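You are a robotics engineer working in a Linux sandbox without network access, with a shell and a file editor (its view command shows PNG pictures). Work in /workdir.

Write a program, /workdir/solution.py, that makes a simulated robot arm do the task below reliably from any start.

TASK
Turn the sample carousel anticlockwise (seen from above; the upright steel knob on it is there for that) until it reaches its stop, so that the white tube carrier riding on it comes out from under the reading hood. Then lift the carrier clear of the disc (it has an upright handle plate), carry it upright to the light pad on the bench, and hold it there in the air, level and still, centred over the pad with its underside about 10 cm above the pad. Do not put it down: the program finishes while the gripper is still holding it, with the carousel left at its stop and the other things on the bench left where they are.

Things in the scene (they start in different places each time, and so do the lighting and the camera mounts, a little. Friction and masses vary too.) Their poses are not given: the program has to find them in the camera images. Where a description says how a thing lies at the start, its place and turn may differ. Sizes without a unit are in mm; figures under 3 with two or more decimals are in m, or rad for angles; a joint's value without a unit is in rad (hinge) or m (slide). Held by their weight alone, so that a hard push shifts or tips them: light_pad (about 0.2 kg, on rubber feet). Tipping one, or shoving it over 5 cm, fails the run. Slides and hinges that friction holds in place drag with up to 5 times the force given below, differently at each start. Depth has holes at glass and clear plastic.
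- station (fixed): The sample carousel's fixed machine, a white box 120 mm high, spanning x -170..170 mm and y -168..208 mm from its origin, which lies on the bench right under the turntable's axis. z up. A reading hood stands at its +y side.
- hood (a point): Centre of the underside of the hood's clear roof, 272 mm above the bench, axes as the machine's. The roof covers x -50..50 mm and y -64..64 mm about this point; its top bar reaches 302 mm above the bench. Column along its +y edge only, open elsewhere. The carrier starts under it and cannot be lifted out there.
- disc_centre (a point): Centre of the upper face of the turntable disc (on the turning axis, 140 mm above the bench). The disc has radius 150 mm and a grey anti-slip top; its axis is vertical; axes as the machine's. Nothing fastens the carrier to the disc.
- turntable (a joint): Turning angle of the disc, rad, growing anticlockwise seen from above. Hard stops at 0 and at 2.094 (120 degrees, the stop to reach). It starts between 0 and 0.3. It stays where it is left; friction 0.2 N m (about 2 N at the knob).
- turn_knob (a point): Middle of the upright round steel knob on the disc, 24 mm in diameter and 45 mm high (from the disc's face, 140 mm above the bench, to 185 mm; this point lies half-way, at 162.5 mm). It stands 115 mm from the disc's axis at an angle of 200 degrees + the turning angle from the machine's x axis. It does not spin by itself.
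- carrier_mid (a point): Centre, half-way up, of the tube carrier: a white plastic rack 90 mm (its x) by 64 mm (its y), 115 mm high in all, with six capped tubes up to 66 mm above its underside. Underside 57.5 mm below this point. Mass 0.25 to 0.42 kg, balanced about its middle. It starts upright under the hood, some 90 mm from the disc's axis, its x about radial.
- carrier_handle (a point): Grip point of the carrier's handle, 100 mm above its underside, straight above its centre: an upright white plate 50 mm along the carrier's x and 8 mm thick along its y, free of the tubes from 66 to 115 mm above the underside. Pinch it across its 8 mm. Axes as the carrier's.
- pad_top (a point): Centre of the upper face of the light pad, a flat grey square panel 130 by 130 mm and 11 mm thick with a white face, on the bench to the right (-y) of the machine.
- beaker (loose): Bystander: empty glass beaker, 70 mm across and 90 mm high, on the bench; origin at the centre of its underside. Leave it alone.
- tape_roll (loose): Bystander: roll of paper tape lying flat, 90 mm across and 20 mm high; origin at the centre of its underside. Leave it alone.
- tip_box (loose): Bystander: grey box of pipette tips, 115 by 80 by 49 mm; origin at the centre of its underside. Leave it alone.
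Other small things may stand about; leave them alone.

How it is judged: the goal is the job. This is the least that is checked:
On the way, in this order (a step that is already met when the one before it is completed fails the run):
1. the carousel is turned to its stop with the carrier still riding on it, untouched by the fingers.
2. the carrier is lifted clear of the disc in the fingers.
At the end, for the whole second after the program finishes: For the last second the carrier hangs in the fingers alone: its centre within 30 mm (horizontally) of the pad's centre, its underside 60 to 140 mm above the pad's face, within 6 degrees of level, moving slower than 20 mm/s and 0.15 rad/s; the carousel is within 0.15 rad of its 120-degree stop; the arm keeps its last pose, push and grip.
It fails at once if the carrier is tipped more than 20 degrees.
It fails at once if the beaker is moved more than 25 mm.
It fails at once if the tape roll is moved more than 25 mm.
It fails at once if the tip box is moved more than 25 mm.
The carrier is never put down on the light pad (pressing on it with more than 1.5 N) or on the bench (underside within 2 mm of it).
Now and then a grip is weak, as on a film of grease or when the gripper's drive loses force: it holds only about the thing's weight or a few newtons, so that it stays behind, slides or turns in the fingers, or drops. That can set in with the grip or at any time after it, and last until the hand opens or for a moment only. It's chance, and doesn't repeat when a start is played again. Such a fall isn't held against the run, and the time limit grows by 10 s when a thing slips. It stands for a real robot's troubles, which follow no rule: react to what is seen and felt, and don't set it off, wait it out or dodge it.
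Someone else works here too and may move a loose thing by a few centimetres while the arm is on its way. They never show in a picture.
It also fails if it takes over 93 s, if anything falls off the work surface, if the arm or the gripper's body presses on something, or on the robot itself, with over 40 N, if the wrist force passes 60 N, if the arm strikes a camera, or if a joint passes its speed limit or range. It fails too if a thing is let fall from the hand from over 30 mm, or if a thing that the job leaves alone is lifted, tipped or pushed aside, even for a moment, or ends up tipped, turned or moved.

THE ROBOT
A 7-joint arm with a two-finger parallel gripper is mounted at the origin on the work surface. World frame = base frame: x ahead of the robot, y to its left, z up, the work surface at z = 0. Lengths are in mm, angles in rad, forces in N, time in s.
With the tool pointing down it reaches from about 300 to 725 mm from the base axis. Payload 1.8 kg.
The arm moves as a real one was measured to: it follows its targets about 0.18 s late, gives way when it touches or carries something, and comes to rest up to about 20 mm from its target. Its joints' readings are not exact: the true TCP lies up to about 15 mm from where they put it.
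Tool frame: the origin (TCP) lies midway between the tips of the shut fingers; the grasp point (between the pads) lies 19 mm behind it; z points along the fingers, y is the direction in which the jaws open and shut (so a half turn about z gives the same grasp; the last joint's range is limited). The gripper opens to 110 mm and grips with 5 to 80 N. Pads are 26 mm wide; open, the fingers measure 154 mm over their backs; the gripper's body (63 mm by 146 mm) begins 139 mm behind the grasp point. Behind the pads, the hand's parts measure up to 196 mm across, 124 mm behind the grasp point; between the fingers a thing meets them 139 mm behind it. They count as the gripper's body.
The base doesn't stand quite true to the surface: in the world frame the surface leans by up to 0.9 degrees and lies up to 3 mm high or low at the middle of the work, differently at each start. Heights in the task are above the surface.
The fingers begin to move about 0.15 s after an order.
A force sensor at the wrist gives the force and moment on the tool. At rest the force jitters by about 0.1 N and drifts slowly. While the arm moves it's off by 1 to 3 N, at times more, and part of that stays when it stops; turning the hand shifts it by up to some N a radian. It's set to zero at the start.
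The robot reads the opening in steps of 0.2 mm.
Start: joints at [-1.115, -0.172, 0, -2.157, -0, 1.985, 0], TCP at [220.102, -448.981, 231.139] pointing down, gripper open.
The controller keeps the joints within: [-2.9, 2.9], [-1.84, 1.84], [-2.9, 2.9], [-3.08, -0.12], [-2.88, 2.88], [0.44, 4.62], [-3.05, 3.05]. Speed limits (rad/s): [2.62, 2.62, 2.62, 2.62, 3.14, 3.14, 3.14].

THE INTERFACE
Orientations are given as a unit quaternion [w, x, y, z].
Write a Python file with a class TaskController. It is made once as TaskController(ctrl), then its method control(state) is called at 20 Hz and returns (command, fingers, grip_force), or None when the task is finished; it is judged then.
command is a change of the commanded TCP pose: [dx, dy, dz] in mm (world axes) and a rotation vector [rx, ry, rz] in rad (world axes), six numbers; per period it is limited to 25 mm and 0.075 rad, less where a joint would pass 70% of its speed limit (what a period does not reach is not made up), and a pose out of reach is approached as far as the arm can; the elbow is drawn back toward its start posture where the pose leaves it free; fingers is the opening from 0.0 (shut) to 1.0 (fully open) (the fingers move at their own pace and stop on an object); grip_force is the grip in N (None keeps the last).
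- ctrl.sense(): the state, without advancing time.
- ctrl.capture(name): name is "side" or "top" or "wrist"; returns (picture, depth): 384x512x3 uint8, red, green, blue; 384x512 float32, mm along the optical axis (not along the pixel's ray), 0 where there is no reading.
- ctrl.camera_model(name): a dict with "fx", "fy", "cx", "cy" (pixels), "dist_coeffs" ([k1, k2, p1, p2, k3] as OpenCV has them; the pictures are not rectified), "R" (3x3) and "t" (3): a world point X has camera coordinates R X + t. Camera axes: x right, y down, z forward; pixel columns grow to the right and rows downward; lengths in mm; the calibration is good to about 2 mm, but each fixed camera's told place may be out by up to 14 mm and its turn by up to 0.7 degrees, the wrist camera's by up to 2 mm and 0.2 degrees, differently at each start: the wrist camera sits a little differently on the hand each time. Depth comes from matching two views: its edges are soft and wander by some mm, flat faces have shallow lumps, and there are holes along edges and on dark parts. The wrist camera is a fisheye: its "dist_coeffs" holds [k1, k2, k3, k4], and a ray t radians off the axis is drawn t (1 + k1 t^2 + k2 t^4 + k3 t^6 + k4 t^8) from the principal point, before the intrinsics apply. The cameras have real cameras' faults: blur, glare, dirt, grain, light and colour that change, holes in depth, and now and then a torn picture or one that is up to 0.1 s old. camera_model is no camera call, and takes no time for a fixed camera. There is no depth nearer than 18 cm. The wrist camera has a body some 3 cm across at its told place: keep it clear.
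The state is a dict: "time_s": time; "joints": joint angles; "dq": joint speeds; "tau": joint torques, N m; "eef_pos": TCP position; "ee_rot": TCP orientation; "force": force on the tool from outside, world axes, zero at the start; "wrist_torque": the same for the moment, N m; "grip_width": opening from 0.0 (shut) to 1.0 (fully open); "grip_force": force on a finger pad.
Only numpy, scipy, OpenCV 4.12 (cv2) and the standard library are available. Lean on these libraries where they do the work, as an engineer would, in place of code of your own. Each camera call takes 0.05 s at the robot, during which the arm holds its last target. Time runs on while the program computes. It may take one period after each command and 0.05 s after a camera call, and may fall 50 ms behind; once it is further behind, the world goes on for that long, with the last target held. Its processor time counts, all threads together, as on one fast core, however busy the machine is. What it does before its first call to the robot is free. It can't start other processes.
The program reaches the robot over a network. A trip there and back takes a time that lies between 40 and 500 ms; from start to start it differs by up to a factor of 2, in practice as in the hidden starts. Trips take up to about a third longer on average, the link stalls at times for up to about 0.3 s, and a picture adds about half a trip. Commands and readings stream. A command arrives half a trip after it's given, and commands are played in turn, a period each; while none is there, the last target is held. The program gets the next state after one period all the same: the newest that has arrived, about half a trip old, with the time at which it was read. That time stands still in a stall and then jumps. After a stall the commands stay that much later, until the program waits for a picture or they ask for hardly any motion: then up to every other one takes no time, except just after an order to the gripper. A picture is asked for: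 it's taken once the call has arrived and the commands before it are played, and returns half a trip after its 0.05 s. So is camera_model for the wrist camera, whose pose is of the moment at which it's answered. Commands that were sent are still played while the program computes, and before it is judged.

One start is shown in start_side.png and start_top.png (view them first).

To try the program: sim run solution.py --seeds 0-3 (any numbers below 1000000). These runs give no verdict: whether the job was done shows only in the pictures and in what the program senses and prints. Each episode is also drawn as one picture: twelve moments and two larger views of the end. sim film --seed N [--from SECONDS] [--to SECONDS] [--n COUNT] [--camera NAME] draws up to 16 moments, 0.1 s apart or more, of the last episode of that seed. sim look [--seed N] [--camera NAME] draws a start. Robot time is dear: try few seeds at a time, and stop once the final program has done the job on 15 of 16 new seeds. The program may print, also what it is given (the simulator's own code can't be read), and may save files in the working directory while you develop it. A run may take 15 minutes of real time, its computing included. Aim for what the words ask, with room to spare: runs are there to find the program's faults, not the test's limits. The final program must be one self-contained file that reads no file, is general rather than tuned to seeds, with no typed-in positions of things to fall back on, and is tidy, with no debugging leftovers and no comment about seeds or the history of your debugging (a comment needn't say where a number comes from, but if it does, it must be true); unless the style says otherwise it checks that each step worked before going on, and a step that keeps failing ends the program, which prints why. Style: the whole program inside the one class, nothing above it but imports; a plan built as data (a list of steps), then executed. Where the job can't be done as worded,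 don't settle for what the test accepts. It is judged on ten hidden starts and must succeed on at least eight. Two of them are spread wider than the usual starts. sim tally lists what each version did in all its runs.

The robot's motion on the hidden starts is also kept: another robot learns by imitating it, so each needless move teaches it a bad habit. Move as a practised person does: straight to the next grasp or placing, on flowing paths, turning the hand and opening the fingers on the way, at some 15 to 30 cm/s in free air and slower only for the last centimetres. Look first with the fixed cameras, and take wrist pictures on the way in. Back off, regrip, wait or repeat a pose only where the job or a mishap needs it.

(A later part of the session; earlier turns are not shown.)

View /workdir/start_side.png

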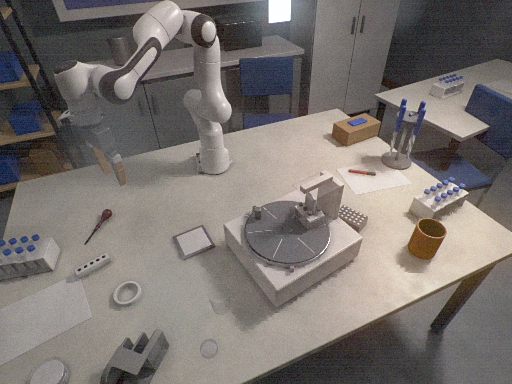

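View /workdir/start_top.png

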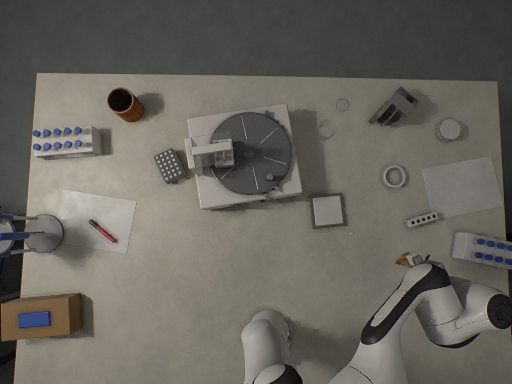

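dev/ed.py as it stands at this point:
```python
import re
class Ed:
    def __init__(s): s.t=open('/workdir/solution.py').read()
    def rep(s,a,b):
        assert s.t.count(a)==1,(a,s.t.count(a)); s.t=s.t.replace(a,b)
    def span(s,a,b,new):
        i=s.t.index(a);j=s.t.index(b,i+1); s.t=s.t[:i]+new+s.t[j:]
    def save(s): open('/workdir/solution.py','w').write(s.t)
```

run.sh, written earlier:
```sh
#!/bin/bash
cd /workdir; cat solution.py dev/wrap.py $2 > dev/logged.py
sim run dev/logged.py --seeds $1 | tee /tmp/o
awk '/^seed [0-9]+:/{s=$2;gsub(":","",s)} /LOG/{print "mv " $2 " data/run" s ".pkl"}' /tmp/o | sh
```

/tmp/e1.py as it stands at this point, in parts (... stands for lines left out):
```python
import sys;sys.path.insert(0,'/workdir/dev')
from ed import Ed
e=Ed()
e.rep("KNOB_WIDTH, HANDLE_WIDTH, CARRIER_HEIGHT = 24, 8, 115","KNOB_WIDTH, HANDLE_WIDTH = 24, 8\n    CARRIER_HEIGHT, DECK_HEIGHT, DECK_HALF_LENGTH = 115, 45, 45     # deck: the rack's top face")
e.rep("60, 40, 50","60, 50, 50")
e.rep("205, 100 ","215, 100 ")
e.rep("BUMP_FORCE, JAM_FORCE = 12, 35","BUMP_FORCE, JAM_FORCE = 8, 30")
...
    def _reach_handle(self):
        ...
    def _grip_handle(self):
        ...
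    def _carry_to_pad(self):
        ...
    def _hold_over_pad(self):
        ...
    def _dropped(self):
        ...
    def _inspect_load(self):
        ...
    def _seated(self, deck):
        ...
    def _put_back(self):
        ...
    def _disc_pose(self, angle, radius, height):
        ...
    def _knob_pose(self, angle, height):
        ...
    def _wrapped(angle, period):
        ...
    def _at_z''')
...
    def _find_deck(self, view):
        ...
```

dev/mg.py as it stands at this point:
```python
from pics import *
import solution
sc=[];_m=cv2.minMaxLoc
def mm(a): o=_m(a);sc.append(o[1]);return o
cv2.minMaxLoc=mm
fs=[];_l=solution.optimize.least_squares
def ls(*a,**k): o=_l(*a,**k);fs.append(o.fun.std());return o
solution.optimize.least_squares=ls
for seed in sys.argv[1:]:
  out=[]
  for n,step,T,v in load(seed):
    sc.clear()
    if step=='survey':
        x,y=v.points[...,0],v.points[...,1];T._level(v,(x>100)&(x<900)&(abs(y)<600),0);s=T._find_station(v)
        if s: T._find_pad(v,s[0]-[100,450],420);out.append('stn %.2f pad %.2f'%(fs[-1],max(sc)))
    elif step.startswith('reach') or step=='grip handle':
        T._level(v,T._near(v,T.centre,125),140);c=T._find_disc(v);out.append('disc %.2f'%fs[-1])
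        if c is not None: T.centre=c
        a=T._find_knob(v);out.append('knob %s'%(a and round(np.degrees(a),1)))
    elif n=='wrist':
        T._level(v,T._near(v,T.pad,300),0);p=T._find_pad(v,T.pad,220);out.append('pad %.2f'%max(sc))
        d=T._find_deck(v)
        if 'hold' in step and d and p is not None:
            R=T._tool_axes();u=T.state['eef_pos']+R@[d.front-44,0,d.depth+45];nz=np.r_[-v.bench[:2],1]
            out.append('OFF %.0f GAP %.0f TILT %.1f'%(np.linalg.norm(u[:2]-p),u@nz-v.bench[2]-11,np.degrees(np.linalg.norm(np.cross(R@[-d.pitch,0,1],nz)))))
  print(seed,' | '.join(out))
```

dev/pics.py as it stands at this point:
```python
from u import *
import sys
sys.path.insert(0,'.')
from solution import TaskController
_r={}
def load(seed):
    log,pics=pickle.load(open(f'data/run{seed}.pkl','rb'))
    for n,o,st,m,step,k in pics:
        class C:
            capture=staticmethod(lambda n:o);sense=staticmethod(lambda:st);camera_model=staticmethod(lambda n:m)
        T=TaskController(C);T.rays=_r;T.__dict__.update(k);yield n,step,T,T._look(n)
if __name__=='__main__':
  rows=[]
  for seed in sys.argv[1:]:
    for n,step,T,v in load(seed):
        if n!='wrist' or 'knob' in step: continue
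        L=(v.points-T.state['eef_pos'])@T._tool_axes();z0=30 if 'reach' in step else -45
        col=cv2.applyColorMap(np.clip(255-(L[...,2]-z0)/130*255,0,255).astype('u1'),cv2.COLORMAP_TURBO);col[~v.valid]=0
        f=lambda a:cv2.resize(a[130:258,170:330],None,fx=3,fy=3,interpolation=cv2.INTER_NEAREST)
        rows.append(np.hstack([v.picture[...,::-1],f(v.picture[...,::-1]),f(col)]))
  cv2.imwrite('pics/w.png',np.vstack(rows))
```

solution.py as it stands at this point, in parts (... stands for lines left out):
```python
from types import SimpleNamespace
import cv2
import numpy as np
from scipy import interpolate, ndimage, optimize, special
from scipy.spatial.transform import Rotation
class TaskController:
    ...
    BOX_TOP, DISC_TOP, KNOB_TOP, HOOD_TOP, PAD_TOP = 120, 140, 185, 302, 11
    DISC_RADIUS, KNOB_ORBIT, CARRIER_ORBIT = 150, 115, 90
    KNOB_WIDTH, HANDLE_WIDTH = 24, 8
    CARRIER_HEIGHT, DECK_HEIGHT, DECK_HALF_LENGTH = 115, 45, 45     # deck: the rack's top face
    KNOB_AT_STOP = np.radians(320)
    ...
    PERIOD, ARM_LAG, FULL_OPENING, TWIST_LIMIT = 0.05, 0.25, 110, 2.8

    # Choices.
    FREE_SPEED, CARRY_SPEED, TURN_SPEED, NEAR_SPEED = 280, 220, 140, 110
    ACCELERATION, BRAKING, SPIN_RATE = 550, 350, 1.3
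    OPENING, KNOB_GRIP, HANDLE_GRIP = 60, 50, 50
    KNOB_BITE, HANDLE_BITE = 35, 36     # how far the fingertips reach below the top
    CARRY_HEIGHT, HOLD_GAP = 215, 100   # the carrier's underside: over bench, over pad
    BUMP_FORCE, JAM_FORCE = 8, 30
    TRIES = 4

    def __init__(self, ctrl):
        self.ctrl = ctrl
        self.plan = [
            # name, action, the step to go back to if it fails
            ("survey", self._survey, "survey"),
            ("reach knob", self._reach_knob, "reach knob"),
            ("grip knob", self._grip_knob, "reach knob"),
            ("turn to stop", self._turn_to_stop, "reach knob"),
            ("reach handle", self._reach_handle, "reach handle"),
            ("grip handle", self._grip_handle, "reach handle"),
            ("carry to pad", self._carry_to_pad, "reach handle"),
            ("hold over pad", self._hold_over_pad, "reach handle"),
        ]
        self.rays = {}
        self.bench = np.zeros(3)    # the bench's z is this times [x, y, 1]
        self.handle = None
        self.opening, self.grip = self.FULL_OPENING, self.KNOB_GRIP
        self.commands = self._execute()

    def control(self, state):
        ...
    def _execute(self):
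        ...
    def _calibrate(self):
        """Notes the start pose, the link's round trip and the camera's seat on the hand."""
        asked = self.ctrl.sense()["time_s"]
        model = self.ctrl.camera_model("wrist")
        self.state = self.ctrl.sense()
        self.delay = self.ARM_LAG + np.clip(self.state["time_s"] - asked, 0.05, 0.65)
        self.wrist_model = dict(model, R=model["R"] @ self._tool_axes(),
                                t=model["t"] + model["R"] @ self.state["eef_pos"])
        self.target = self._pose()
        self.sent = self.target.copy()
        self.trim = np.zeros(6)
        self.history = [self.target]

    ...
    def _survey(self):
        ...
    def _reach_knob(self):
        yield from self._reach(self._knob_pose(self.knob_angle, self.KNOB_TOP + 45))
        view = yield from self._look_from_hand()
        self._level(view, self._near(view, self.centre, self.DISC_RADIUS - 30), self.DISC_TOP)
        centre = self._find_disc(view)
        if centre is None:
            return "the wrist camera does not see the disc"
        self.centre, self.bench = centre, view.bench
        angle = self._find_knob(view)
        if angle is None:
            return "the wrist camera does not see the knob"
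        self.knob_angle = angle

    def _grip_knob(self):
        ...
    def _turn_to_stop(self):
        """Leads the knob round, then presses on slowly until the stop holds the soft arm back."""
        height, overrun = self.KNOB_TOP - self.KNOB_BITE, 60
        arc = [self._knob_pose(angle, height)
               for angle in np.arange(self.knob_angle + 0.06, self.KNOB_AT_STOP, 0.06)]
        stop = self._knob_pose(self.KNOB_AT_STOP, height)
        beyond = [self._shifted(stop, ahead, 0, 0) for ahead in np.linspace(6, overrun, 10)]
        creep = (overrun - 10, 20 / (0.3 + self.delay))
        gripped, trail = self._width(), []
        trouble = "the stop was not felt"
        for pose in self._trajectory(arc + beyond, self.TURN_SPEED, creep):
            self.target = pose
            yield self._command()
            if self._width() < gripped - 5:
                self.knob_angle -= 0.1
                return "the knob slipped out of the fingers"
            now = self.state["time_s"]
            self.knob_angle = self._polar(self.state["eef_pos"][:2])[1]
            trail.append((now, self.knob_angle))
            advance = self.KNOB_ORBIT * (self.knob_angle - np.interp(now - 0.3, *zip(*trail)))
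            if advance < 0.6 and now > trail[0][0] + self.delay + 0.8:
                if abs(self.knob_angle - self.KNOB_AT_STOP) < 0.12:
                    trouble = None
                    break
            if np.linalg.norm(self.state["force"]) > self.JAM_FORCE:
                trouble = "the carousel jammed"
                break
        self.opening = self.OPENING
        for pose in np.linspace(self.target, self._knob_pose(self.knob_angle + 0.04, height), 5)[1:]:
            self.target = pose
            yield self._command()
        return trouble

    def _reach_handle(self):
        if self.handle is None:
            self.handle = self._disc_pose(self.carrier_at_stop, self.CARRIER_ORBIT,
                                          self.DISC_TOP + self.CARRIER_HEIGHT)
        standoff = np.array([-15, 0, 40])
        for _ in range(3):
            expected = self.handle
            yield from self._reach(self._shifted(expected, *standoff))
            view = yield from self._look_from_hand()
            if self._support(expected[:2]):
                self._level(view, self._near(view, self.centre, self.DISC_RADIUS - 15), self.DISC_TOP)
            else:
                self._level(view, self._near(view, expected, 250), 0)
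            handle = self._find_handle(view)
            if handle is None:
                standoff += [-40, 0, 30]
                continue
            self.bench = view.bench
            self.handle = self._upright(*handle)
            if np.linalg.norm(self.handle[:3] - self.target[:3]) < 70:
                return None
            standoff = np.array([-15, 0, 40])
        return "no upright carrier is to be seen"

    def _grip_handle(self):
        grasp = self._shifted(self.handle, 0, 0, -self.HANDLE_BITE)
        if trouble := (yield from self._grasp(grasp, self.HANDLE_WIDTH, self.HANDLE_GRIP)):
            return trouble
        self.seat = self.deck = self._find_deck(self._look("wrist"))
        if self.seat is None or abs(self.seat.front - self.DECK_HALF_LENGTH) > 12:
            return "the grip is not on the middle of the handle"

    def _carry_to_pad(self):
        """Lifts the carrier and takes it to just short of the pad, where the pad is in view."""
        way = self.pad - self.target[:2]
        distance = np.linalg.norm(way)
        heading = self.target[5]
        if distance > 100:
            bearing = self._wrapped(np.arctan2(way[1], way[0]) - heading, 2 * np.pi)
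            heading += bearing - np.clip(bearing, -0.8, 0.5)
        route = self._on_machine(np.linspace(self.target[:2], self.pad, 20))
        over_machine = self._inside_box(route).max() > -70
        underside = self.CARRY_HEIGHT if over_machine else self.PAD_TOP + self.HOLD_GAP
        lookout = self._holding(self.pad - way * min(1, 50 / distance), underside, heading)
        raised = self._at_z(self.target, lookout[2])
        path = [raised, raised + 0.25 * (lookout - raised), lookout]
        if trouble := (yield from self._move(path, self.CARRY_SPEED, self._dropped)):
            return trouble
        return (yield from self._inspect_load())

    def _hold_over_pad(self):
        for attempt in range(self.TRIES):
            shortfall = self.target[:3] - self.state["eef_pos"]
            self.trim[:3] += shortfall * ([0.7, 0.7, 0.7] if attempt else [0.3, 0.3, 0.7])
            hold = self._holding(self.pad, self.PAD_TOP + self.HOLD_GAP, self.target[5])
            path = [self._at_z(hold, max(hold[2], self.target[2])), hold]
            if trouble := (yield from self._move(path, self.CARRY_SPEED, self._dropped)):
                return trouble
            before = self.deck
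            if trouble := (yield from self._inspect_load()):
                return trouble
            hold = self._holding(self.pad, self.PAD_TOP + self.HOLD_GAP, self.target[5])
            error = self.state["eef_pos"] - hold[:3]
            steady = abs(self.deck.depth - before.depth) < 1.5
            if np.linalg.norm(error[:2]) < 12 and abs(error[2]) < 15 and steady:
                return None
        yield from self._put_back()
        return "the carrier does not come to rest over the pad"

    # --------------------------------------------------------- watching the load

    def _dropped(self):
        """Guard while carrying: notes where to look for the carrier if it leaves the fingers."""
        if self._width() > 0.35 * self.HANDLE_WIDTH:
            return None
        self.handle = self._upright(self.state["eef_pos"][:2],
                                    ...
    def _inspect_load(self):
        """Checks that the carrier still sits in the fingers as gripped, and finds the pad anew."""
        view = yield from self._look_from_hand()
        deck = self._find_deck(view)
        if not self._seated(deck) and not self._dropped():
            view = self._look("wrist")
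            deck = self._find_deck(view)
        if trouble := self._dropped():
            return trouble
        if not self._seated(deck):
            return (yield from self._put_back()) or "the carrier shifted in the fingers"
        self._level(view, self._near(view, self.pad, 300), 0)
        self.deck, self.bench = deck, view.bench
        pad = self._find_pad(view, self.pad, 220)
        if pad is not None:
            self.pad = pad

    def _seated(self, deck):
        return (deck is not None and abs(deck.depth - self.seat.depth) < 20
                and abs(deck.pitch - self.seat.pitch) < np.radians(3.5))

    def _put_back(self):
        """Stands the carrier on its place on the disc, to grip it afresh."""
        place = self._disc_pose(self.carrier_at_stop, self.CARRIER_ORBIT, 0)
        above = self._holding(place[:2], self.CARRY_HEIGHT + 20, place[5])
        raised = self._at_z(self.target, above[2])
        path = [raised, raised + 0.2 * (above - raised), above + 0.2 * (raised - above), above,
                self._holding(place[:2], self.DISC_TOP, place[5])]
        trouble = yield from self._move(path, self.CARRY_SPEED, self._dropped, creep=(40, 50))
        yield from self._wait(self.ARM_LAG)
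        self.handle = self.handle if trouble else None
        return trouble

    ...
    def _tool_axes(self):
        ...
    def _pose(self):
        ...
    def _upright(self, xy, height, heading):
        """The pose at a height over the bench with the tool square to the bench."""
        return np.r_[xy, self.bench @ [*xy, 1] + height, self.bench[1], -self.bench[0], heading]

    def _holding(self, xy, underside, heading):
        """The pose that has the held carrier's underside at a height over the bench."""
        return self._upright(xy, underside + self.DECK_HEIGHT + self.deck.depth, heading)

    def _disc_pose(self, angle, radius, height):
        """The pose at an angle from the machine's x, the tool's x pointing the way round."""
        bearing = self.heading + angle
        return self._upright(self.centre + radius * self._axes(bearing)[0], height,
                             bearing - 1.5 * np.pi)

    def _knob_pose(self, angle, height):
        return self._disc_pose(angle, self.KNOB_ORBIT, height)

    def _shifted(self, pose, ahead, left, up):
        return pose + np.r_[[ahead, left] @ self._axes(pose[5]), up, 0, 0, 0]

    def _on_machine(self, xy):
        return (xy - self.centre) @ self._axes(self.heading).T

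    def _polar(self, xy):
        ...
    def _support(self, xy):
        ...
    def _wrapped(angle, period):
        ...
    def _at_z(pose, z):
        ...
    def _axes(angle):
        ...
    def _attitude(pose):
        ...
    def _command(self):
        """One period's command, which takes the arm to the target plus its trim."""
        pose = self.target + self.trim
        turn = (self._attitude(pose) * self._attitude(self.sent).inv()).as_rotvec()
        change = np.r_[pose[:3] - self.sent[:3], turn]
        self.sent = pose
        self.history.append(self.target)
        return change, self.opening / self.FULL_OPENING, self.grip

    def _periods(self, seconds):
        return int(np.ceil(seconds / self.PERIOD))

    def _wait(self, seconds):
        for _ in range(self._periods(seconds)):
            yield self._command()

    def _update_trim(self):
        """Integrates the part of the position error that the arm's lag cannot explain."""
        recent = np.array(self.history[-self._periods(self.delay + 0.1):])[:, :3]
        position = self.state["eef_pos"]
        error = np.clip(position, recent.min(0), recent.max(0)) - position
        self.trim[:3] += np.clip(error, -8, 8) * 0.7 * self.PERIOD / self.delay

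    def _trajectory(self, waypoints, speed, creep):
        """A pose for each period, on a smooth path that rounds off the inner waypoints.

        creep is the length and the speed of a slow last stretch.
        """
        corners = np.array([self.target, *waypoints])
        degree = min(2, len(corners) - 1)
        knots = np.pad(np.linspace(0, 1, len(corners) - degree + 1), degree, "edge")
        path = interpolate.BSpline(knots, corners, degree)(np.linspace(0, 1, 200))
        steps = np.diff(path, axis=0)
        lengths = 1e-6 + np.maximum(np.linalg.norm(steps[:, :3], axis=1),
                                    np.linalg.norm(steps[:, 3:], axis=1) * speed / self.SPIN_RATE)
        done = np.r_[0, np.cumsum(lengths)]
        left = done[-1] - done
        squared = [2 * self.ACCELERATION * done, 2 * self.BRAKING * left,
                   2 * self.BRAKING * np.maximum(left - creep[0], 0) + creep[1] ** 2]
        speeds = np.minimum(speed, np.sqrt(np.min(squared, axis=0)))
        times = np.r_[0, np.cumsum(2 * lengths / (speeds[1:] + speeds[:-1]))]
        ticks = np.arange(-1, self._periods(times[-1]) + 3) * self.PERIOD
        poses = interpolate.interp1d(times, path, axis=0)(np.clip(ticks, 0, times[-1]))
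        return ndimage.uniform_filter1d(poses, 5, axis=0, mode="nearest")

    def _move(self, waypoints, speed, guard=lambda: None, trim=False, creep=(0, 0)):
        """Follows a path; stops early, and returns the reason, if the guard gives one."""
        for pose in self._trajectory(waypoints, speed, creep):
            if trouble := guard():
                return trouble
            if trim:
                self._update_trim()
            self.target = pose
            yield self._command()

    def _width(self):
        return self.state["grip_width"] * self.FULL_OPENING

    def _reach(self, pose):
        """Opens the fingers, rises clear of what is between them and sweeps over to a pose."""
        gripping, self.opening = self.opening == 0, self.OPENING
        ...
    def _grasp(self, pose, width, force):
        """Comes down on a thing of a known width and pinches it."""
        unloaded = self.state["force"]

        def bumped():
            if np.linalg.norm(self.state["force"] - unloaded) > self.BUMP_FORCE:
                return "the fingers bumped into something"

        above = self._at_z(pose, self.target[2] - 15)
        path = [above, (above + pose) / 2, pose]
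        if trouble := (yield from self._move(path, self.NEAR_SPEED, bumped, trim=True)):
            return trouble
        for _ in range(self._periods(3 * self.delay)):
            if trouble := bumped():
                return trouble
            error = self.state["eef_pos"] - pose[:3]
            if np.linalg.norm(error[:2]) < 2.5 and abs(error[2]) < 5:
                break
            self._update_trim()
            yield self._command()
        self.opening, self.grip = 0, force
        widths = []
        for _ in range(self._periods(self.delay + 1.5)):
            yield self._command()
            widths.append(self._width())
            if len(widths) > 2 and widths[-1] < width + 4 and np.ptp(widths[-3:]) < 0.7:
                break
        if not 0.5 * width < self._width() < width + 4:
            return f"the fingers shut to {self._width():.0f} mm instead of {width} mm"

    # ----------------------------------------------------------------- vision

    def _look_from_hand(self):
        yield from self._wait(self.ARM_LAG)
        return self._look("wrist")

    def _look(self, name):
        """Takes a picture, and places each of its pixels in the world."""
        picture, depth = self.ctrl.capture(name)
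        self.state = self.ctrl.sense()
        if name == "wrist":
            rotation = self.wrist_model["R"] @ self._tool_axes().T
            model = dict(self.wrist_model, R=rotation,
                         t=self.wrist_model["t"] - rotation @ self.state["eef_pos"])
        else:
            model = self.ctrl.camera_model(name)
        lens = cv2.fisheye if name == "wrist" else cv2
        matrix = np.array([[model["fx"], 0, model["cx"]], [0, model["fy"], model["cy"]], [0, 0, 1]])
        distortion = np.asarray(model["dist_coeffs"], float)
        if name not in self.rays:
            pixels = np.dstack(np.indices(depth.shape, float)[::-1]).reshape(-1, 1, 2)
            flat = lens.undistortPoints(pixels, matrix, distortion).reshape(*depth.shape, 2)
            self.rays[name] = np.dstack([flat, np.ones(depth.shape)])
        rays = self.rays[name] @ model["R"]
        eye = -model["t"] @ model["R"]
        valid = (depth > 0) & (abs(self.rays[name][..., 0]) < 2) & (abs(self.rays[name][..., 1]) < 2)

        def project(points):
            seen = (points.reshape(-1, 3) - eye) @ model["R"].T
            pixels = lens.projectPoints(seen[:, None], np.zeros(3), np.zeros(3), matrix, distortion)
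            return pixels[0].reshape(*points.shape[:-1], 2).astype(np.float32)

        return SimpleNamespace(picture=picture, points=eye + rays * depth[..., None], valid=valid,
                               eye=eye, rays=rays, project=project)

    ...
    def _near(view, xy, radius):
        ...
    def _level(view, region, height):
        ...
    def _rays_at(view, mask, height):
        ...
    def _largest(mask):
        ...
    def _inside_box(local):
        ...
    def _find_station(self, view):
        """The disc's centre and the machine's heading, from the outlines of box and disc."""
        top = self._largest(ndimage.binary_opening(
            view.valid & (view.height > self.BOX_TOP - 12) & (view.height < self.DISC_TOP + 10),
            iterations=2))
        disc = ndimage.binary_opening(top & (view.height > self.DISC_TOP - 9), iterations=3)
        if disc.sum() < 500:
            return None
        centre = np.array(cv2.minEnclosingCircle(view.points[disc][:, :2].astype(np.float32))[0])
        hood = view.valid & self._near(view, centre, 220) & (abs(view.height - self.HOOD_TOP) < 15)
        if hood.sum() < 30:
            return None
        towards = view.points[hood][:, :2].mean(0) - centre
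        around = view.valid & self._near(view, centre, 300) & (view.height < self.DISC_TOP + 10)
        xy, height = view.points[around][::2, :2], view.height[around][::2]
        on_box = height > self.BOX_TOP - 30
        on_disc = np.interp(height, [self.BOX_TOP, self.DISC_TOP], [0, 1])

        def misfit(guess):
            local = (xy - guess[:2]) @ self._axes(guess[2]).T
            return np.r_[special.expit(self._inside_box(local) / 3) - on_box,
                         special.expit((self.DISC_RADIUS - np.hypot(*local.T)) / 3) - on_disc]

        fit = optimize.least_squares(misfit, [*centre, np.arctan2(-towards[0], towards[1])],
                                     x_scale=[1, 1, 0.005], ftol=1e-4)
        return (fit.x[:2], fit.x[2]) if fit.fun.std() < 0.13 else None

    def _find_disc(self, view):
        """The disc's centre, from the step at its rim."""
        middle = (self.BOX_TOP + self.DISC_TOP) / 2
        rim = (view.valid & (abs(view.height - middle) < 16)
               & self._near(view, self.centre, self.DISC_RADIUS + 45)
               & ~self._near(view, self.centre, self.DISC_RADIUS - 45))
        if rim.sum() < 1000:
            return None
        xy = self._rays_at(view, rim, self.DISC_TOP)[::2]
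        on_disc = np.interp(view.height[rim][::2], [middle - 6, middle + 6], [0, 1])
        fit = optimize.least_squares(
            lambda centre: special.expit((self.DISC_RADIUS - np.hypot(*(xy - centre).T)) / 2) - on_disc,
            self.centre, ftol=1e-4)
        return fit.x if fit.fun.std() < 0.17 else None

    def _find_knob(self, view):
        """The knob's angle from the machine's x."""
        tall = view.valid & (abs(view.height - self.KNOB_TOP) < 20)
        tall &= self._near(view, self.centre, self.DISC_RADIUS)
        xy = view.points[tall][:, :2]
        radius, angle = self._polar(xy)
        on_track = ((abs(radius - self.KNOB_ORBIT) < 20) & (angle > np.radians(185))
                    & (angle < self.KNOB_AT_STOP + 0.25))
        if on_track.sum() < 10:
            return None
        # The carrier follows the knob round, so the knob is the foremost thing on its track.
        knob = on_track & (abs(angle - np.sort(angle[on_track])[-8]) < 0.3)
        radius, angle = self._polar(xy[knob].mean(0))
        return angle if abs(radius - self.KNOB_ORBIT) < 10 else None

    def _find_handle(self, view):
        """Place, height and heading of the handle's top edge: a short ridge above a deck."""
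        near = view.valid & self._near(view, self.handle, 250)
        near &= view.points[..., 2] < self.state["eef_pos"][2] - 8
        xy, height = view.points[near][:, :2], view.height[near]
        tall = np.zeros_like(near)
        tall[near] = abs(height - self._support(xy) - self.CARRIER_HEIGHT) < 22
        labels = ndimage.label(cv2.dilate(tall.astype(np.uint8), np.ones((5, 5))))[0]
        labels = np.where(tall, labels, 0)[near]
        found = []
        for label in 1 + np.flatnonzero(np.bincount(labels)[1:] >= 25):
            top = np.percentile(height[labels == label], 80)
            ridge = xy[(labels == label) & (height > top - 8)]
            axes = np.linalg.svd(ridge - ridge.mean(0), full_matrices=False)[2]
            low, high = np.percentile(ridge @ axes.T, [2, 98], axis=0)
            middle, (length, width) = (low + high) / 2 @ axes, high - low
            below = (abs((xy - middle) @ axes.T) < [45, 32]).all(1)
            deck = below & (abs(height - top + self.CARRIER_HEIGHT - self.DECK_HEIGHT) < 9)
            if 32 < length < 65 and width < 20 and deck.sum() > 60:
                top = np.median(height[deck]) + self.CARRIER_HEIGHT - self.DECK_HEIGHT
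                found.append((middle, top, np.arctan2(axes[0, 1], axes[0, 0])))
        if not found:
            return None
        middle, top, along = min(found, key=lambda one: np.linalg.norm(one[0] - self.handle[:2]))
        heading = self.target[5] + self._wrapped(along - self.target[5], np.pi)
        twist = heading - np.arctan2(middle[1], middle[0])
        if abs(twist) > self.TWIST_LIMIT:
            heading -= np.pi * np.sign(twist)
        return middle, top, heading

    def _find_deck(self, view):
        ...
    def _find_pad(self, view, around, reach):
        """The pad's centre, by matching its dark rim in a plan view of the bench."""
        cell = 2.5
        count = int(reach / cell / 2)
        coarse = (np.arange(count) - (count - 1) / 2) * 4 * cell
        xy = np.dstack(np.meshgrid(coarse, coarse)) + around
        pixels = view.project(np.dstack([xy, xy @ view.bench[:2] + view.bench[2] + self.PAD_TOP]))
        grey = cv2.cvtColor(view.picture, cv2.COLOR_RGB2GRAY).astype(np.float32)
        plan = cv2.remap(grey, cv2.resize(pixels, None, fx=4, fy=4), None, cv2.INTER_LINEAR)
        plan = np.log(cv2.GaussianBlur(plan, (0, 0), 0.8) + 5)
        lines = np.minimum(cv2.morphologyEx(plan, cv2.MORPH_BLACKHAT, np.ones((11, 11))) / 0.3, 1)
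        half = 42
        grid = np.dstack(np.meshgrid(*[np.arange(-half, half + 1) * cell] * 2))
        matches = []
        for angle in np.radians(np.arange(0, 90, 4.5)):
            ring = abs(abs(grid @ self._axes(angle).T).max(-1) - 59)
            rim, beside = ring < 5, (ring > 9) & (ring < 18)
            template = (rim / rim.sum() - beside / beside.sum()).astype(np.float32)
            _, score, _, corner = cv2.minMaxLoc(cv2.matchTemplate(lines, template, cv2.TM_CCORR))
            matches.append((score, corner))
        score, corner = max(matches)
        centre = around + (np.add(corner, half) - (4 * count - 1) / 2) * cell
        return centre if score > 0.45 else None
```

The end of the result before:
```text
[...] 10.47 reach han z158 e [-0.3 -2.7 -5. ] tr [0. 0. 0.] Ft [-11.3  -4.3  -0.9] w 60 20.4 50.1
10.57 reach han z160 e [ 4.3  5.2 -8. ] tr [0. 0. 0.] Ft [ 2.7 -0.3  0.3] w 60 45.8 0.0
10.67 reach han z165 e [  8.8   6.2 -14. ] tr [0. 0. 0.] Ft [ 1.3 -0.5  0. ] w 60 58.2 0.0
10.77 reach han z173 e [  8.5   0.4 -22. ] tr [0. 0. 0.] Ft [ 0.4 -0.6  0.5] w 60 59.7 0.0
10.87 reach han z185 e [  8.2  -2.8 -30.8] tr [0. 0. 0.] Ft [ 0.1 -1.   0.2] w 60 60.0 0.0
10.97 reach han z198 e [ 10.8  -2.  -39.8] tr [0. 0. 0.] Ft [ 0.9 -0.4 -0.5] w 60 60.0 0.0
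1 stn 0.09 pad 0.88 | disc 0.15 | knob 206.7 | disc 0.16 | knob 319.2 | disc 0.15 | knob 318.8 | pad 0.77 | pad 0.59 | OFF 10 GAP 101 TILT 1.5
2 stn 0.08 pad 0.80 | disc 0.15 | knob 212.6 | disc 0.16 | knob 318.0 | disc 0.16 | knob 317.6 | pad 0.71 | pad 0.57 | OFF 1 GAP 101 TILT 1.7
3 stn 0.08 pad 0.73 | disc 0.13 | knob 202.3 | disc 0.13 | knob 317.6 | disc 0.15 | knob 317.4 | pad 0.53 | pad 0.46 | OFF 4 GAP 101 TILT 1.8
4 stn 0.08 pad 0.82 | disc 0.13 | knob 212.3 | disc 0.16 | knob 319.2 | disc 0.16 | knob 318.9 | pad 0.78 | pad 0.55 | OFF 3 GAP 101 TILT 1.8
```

```bash
cd /workdir; cat > /tmp/e2.py <<'E'
import sys;sys.path.insert(0,'/workdir/dev')
from ed import Ed
e=Ed()
e.span('''            ("reach handle", self._reach_handle''',"        self.rays = {}",'''            ("confirm stop", self._confirm_stop, "reach knob"),
            ("reach handle", self._reach_handle, "reach handle"),
            ("grip handle", self._grip_handle, "reach handle"),
            ("carry to pad", self._carry_to_pad, "reach handle"),
            ("sight pad", self._sight_pad, "sight pad"),
            ("hold over pad", self._hold_over_pad, "reach handle"),
            ("confirm hold", self._confirm_hold, "hold over pad"),
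        ]
''')
e.rep("        self.handle = None\n        self.opening","        self.view = None            # a wrist picture that one step leaves for the next\n        self.opening")
e.rep("    BUMP_FORCE,","    STANDOFF = (-20, 0, 40)             # where the handle is viewed from: ahead, left, up\n    BUMP_FORCE,")
e.rep("        self.centre, self.bench = centre, view.bench\n","        self.pad += centre - self.centre    # the top camera's error is common to both\n        self.centre, self.bench = centre, view.bench\n")
e.span("        height, overrun =","        gripped, trail",'''        height, overrun = self.KNOB_TOP - self.KNOB_BITE, 70
        angles = np.arange(self.KNOB_AT_STOP + 0.15, self.knob_angle + 0.03, -0.06)[::-1]
        arc = [self._knob_pose(angle, height) for angle in angles] or [self.target]
        beyond = [self._shifted(arc[-1], ahead, 0, 0) for ahead in np.linspace(7, overrun, 10)]
        creep = (overrun + 7, 26 / (0.3 + self.delay))
''')
e.rep('''            if advance < 0.6 and now > trail[0][0] + self.delay + 0.8:
                if abs(self.knob_angle - self.KNOB_AT_STOP) < 0.12:
                    trouble = None
                    break
''','''            stalled = advance < 0.6 and now > trail[0][0] + self.delay + 0.4
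            if stalled and -0.06 < self.knob_angle - self.KNOB_AT_STOP < 0.15:
                trouble = None
                break
''')
e.span("    def _reach_handle","    def _grip_handle",'''    def _confirm_stop(self):
        """Moves over to where the carrier has ridden to, and sees from there where the knob is."""
        self.handle = self._handle_on_disc()
        view = yield from self._view_handle(self.STANDOFF)
        angle = self._find_knob(view)
        if angle is not None and angle < self.KNOB_AT_STOP - 0.09:
            self.knob_angle = angle
            return "the carousel stands short of its stop"
        self.view = view

    def _reach_handle(self):
        """Finds the handle from close by: steps back if it is unseen, closes in if it is far."""
        standoff = np.array(self.STANDOFF)
        for _ in range(self.TRIES):
            view = self._take_view() or (yield from self._view_handle(standoff))
            handle = self._find_handle(view)
            if handle is None:
                standoff += [-40, 0, 25]
                continue
            self.bench = view.bench
            self.handle = self._upright(*handle)
            if np.linalg.norm(self.handle[:3] - self.target[:3]) < 75:
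                return None
            standoff = np.array(self.STANDOFF)
        return "no upright carrier is to be seen"

''')
e.rep("50 / distance","70 / distance")
e.span("    def _hold_over_pad","    # --------------------------------------------------------- watching",'''    def _sight_pad(self):
        view = self._take_view() or (yield from self._look_from_hand())
        if not self._update_pad(view):
            return "the wrist camera does not see the light pad"

    def _hold_over_pad(self):
        hold = self._hold_pose()
        shortfall = self.target[:3] - self.state["eef_pos"]
        if np.linalg.norm(hold[:3] - self.target[:3]) > 30:
            shortfall[:2] = 0   # the sag under load outlasts a move, the joints' sticking does not
        self.trim[:3] += 0.8 * shortfall
        self.target = self.sent - self.trim
        path = [self._at_z(hold, max(hold[2], self.target[2])), hold]
        if trouble := (yield from self._move(path, self.CARRY_SPEED, self._dropped)):
            return trouble
        return (yield from self._inspect_load())

    def _confirm_hold(self):
        self._update_pad(self._take_view())
        yield self._command()
        error = self.state["eef_pos"] - self._hold_pose()[:3]
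        if np.linalg.norm(error[:2]) > 13 or abs(error[2]) > 15:
            return f"the carrier is {np.linalg.norm(error):.0f} mm from its place"
        if self.sliding or self._dropped():
            return "the carrier is sliding in the fingers"

''')
e.rep("as gripped, and finds the pad anew.","as it was gripped.")
e.span("        self._level(view, self._near(view, self.pad, 300), 0)","    def _seated",'''        self.sliding = abs(deck.depth - self.deck.depth) > 1.5
        self.deck, self.view = deck, view

''')
e.rep("place = self._disc_pose(self.carrier_at_stop, self.CARRIER_ORBIT, 0)","place = self.handle = self._handle_on_disc()")
e.rep("        self.handle = self.handle if trouble else None\n","")
e.rep("    def _disc_pose",'''    def _hold_pose(self):
        return self._holding(self.pad, self.PAD_TOP + self.HOLD_GAP, self.target[5])

    def _disc_pose''')
e.rep("    def _shifted",'''    def _handle_on_disc(self):
        return self._disc_pose(self.carrier_at_stop, self.CARRIER_ORBIT,
                               self.DISC_TOP + self.CARRIER_HEIGHT)

    def _shifted''')
e.rep("        self.history = [self.target]\n","")
e.rep("        self.history.append(self.target)\n","")
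e.span("    def _update_trim","    def _trajectory","")
e.rep("trim=False, ","")
e.rep("            if trim:\n                self._update_trim()\n","")
e.rep("bumped, trim=True","bumped")
e.span("        for _ in range(self._periods(3 * self.delay)):","        self.opening, self.grip = 0, force",'''        if trouble := (yield from self._settle(bumped)):
            return trouble
''')
e.rep("    def _width",'''    def _settle(self, guard):
        """Lets the arm arrive, and trims away what friction leaves it short of the target."""
        trail, last_change = [], self.state["time_s"]
        for _ in range(self._periods(4 * self.delay + 1.5)):
            if trouble := guard():
                return trouble
            now, error = self.state["time_s"], self.target[:3] - self.state["eef_pos"]
            if (abs(self._axes(self.target[5]) @ error[:2]) < 3.5).all() and abs(error[2]) < 6:
                return None
            trail = [entry for entry in trail if entry[0] > now - 0.17] + [(now, *error)]
            spread = np.ptp(trail, axis=0)
            if now > last_change + self.delay + 0.1 and spread[0] > 0.1 and spread[1:].max() < 1:
                self.trim[:3] += np.clip(error, -8, 8)
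                last_change = now
            yield self._command()
        if np.linalg.norm(error) > 9:
            return "the arm does not get to the grasp"

    def _width''')
e.rep("    def _look(self, name)",'''    def _take_view(self):
        view, self.view = self.view, None
        return view

    def _view_handle(self, standoff):
        yield from self._reach(self._shifted(self.handle, *standoff))
        view = yield from self._look_from_hand()
        if self._support(self.handle[:2]):
            self._level(view, self._near(view, self.centre, self.DISC_RADIUS - 15), self.DISC_TOP)
        else:
            self._level(view, self._near(view, self.handle, 250), 0)
        return view

    def _update_pad(self, view):
        self._level(view, self._near(view, self.pad, 300), 0)
        pad = self._find_pad(view, self.pad, 220)
        if pad is not None:
            self.pad, self.bench = pad, view.bench
        return pad is not None

    def _look(self, name)''')
e.span("        fit = optimize.least_squares(\n            lambda centre","    def _find_knob",'''
        def misfit(centre):
            return special.expit((self.DISC_RADIUS - np.hypot(*(xy - centre).T)) / 2) - on_disc

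        fit = optimize.least_squares(misfit, self.centre, ftol=1e-4)
        return fit.x if fit.fun.std() < 0.25 else None

''')
e.rep("        xy = view.points[tall][:, :2]\n        radius","        xy, height = view.points[tall][:, :2], view.height[tall]\n        radius")
e.span("        radius, angle = self._polar(xy[knob].mean(0))","    def _find_handle",'''        middle = xy[knob & (height > np.percentile(height[knob], 80) - 5)].mean(0)
        distance = np.linalg.norm(xy - middle, axis=1)
        stands_alone = (distance < 22).sum() > 0.75 * (distance < 40).sum()
        radius, angle = self._polar(middle)
        return angle if stands_alone and abs(radius - self.KNOB_ORBIT) < 12 else None

''')
e.rep("score > 0.45","score > 0.4")
e.save()
E
python3 /tmp/e2.py && sed -i "s/step.startswith('reach') or/step.startswith('reach') or step=='confirm stop' or/" dev/mg.py && sed -i "s/30 if 'reach' in step/30 if 'reach' in step or 'stop' in step/" dev/pics.py && python3 dev/mg.py 1 2 3 4 && dev/run.sh 5-11 | grep -v -E "LOG|drawn" ; python3 dev/mg.py 5 6 7 8 9 10 11
```

```text
1 stn 0.09 pad 0.88 | disc 0.15 | knob 206.5 | disc 0.16 | knob 319.7 | disc 0.15 | knob 320.0 | pad 0.77 | pad 0.59 | OFF 10 GAP 101 TILT 1.5
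2 stn 0.08 pad 0.80 | disc 0.15 | knob 212.3 | disc 0.16 | knob 318.6 | disc 0.16 | knob 318.2 | pad 0.71 | pad 0.57 | OFF 1 GAP 101 TILT 1.7
3 stn 0.08 pad 0.73 | disc 0.13 | knob 202.0 | disc 0.13 | knob 318.5 | disc 0.15 | knob 318.2 | pad 0.53 | pad 0.46 | OFF 4 GAP 101 TILT 1.8
4 stn 0.08 pad 0.82 | disc 0.13 | knob 211.7 | disc 0.16 | knob 319.9 | disc 0.16 | knob 319.7 | pad 0.78 | pad 0.55 | OFF 3 GAP 101 TILT 1.8
seed 5: ran (19.54 s, 0.08 s of it while the program computed)
  peaks (forces smoothed over 0.04 s; joint_speed as a share of its limit): {'wrist_N': 14.56, 'joint_speed': 0.43}
  printed:
      _find_station [585.974  48.166   0.053]
      _find_knob 3.515722926054476
      _find_pad [ 449.724 -333.084]
      _find_disc [588.629  35.272]
      _find_knob 3.546340608922736
      _find_knob 5.583385274912001
      _find_handle [518.579 -16.694 253.994  -1.109]
      _find_deck [33.251 42.864  0.01 ]
      _find_deck [33.321 41.713  0.014]
      _find_pad [ 453.629 -357.228]
      _find_deck [33.343 42.938  0.013]
      _find_pad [ 452.379 -355.978]
    Done: the carousel is at its stop and the carrier is held over the pad.
    survey 0.0 | reach knob 0.5 | grip knob 3.8 | turn to stop 5.5 | confirm stop 8.6 | reach handle 11.4 | grip handle 11.4 | carry to pad 13.5 | sight pad 16.2 | hold over pad 16.2 | confirm hold 18.0 delay 0.30 end [ 448.322 -358.016  192.317] [ 0.336 -0.173 -4.01 ] 49.99740084037512
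seed 6: ran (19.59 s, 0.09 s of it while the program computed)
  peaks (forces smoothed over 0.04 s; joint_speed as a share of its limit): {'wrist_N': 12.51, 'joint_speed': 0.43}
  printed:
      _find_station [533.141  39.755   0.203]
      _find_knob 3.762780854583985
      _find_pad [ 381.891 -288.995]
      _find_disc [537.683  32.583]
      _find_knob 3.8025564571265464
      _find_knob 5.575630024330272
      _find_handle [459.877  -3.846 253.841  -1.099]
      _find_deck [33.899 43.191  0.018]
      _find_deck [33.847 43.191  0.026]
      _find_pad [ 382.683 -304.917]
      _find_deck [33.891 43.011  0.017]
      _find_pad [ 383.933 -301.167]
    Done: the carousel is at its stop and the carrier is held over the pad.
    survey 0.0 | reach knob 0.3 | grip knob 3.6 | turn to stop 5.2 | confirm stop 8.0 | reach handle 11.1 | grip handle 11.1 | carry to pad 13.3 | sight pad 16.1 | hold over pad 16.1 | confirm hold 18.0 delay 0.30 end [ 377.097 -302.846  205.294] [-0.204  0.063 -3.193] 49.997990139981994
seed 7: ran (21.31 s, 0.08 s of it while the program computed)
  peaks (forces smoothed over 0.04 s; joint_speed as a share of its limit): {'wrist_N': 12.95, 'joint_speed': 0.47}
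  printed:
      _find_station [575.126 117.067  -0.392]
      _find_knob 3.6119585092165547
      _find_pad [ 501.376 -319.183]
      _find_disc [582.18  109.346]
      _find_knob 3.60987588210518
      _find_knob 5.57404418963616
      _find_handle [498.379 107.809 254.292  -1.464]
      _find_deck [33.429 38.149  0.03 ]
      _find_deck [36.583 39.457 -0.011]
      _find_pad [ 499.68  -338.154]
      _find_deck [36.58  39.447  0.003]
      _find_pad [ 495.93  -336.904]
    Done: the carousel is at its stop and the carrier is held over the pad.
    survey 0.1 | reach knob 0.3 | grip knob 4.0 | turn to stop 6.5 | confirm stop 9.4 | reach handle 12.6 | grip handle 12.6 | carry to pad 14.7 | sight pad 17.8 | hold over pad 17.8 | confirm hold 19.7 delay 0.32 end [ 495.1   -339.601  199.335] [-0.077 -0.118 -3.548] 49.99930009562377
seed 8: ran (21.29 s, 0.08 s of it while the program computed)
  peaks (forces smoothed over 0.04 s; joint_speed as a share of its limit): {'wrist_N': 13.53, 'joint_speed': 0.47}
  printed:
      _find_station [614.037 209.475  -0.054]
      _find_knob 3.7546929014457606
      _find_pad [ 585.287 -301.775]
      _find_disc [618.279 207.156]
      _find_knob 3.7808145811623133
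      _find_knob 5.59744221811815
      _find_handle [535.575 185.417 254.191  -1.436]
      _find_deck [32.842 40.032  0.024]
      _find_deck [32.916 39.967  0.02 ]
      _find_pad [ 590.779 -315.344]
      _find_deck [33.013 39.977  0.018]
      _find_pad [ 587.029 -314.094]
    Done: the carousel is at its stop and the carrier is held over the pad.
    survey 0.1 | reach knob 0.4 | grip knob 4.3 | turn to stop 6.1 | confirm stop 8.9 | reach handle 12.1 | grip handle 12.1 | carry to pad 14.3 | sight pad 17.8 | hold over pad 17.8 | confirm hold 19.7 delay 0.33 end [ 588.276 -316.638  196.848] [-0.12   0.309 -2.549] 49.98959747495228
seed 9: ran (19.48 s, 0.08 s of it while the program computed)
  peaks (forces smoothed over 0.04 s; joint_speed as a share of its limit): {'wrist_N': 14.68, 'joint_speed': 0.45}
  printed:
      _find_station [597.584 134.645   0.061]
      _find_knob 3.7107655037524916
      _find_pad [ 516.334 -251.605]
      _find_disc [587.164 117.367]
      _find_knob 3.73329621186324
      _find_knob 5.588729363207953
      _find_handle [502.854  89.358 253.832  -1.311]
      _find_deck [34.096 41.29   0.026]
      _find_deck [34.202 41.185  0.023]
      _find_pad [ 507.164 -280.133]
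      _find_deck [34.246 41.173  0.015]
      _find_pad [ 503.414 -278.883]
    Done: the carousel is at its stop and the carrier is held over the pad.
    survey 0.0 | reach knob 0.2 | grip knob 3.7 | turn to stop 5.5 | confirm stop 8.2 | reach handle 11.3 | grip handle 11.3 | carry to pad 13.3 | sight pad 16.1 | hold over pad 16.1 | confirm hold 17.9 delay 0.30 end [ 501.798 -282.145  202.691] [-0.242 -0.298 -3.798] 49.998406308541234
seed 10: ran (20.67 s, 0.08 s of it while the program computed)
  peaks (forces smoothed over 0.04 s; joint_speed as a share of its limit): {'wrist_N': 15.51, 'joint_speed': 0.45}
  printed:
      _find_station [621.515  68.403  -0.118]
      _find_knob 3.646563339883151
      _find_pad [ 467.765 -287.847]
      _find_disc [627.785  56.175]
      _find_knob 3.6625789528904527
      _find_knob 5.574069839388091
      _find_handle [544.258  26.636 254.298  -1.339]
      _find_deck [33.758 44.908  0.002]
      _find_deck [33.796 44.917 -0.001]
      _find_pad [ 472.785 -311.325]
      _find_deck [33.783 44.925  0.001]
      _find_pad [ 471.535 -310.075]
    Done: the carousel is at its stop and the carrier is held over the pad.
    survey 0.1 | reach knob 0.3 | grip knob 3.8 | turn to stop 5.8 | confirm stop 8.8 | reach handle 12.0 | grip handle 12.0 | carry to pad 14.5 | sight pad 17.2 | hold over pad 17.2 | confirm hold 19.1 delay 0.30 end [ 468.963 -310.813  196.026] [-0.217  0.002 -3.225] 49.99586660782532
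seed 11: ran (23.18 s, 0.08 s of it while the program computed)
  peaks (forces smoothed over 0.04 s; joint_speed as a share of its limit): {'wrist_N': 20.31, 'joint_speed': 0.49}
  printed:
      _find_station [520.979  31.013  -0.76 ]
      _find_knob 3.525105095766347
      _find_pad [ 434.729 -435.237]
      _find_disc [541.048  22.58 ]
      _find_knob 3.559082679144396
      _find_knob 5.594365391820593
      _find_handle [461.477  51.598 254.139  -1.742]
      _find_deck [33.502 41.428  0.006]
      _find_deck [33.361 41.388  0.019]
      _find_pad [ 443.548 -454.92 ]
      _find_deck [33.573 41.443  0.007]
      _find_pad [ 442.298 -453.67 ]
    Done: the carousel is at its stop and the carrier is held over the pad.
    survey 0.1 | reach knob 0.3 | grip knob 3.7 | turn to stop 6.7 | confirm stop 10.0 | reach handle 13.1 | grip handle 13.1 | carry to pad 16.2 | sight pad 19.7 | hold over pad 19.7 | confirm hold 21.6 delay 0.31 end [ 443.865 -456.121  195.037] [-0.309 -0.204 -3.494] 49.99739663022183
7 run
5 stn 0.09 pad 0.86 | disc 0.14 | knob 203.2 | disc 0.16 | knob 320.0 | disc 0.16 | knob 319.5 | pad 0.76 | pad 0.58 | OFF 7 GAP 102 TILT 2.0
6 stn 0.07 pad 0.80 | disc 0.13 | knob 217.8 | disc 0.17 | knob 318.9 | disc 0.15 | knob 319.0 | pad 0.68 | pad 0.50 | OFF 10 GAP 105 TILT 1.7
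7 stn 0.08 pad 0.85 | disc 0.13 | knob 206.8 | disc 0.16 | knob 318.8 | disc 0.16 | knob 318.1 | pad 0.80 | pad 0.63 | OFF 3 GAP 102 TILT 1.6
8 stn 0.08 pad 0.80 | disc 0.14 | knob 216.6 | disc 0.16 | knob 319.7 | disc 0.15 | knob 319.3 | pad 0.71 | pad 0.60 | OFF 2 GAP 101 TILT 1.6
9 stn 0.08 pad 0.77 | disc 0.14 | knob 213.9 | disc 0.17 | knob 319.6 | disc 0.16 | knob 319.5 | pad 0.69 | pad 0.50 | OFF 7 GAP 103 TILT 1.8
10 stn 0.08 pad 0.79 | disc 0.13 | knob 209.9 | disc 0.15 | knob 318.8 | disc 0.16 | knob 319.3 | pad 0.78 | pad 0.52 | OFF 6 GAP 102 TILT 1.3
11 stn 0.07 pad 0.84 | disc 0.13 | knob 203.9 | disc 0.15 | knob 319.4 | disc 0.15 | knob 319.2 | pad 0.75 | pad 0.57 | OFF 3 GAP 101 TILT 1.6
```

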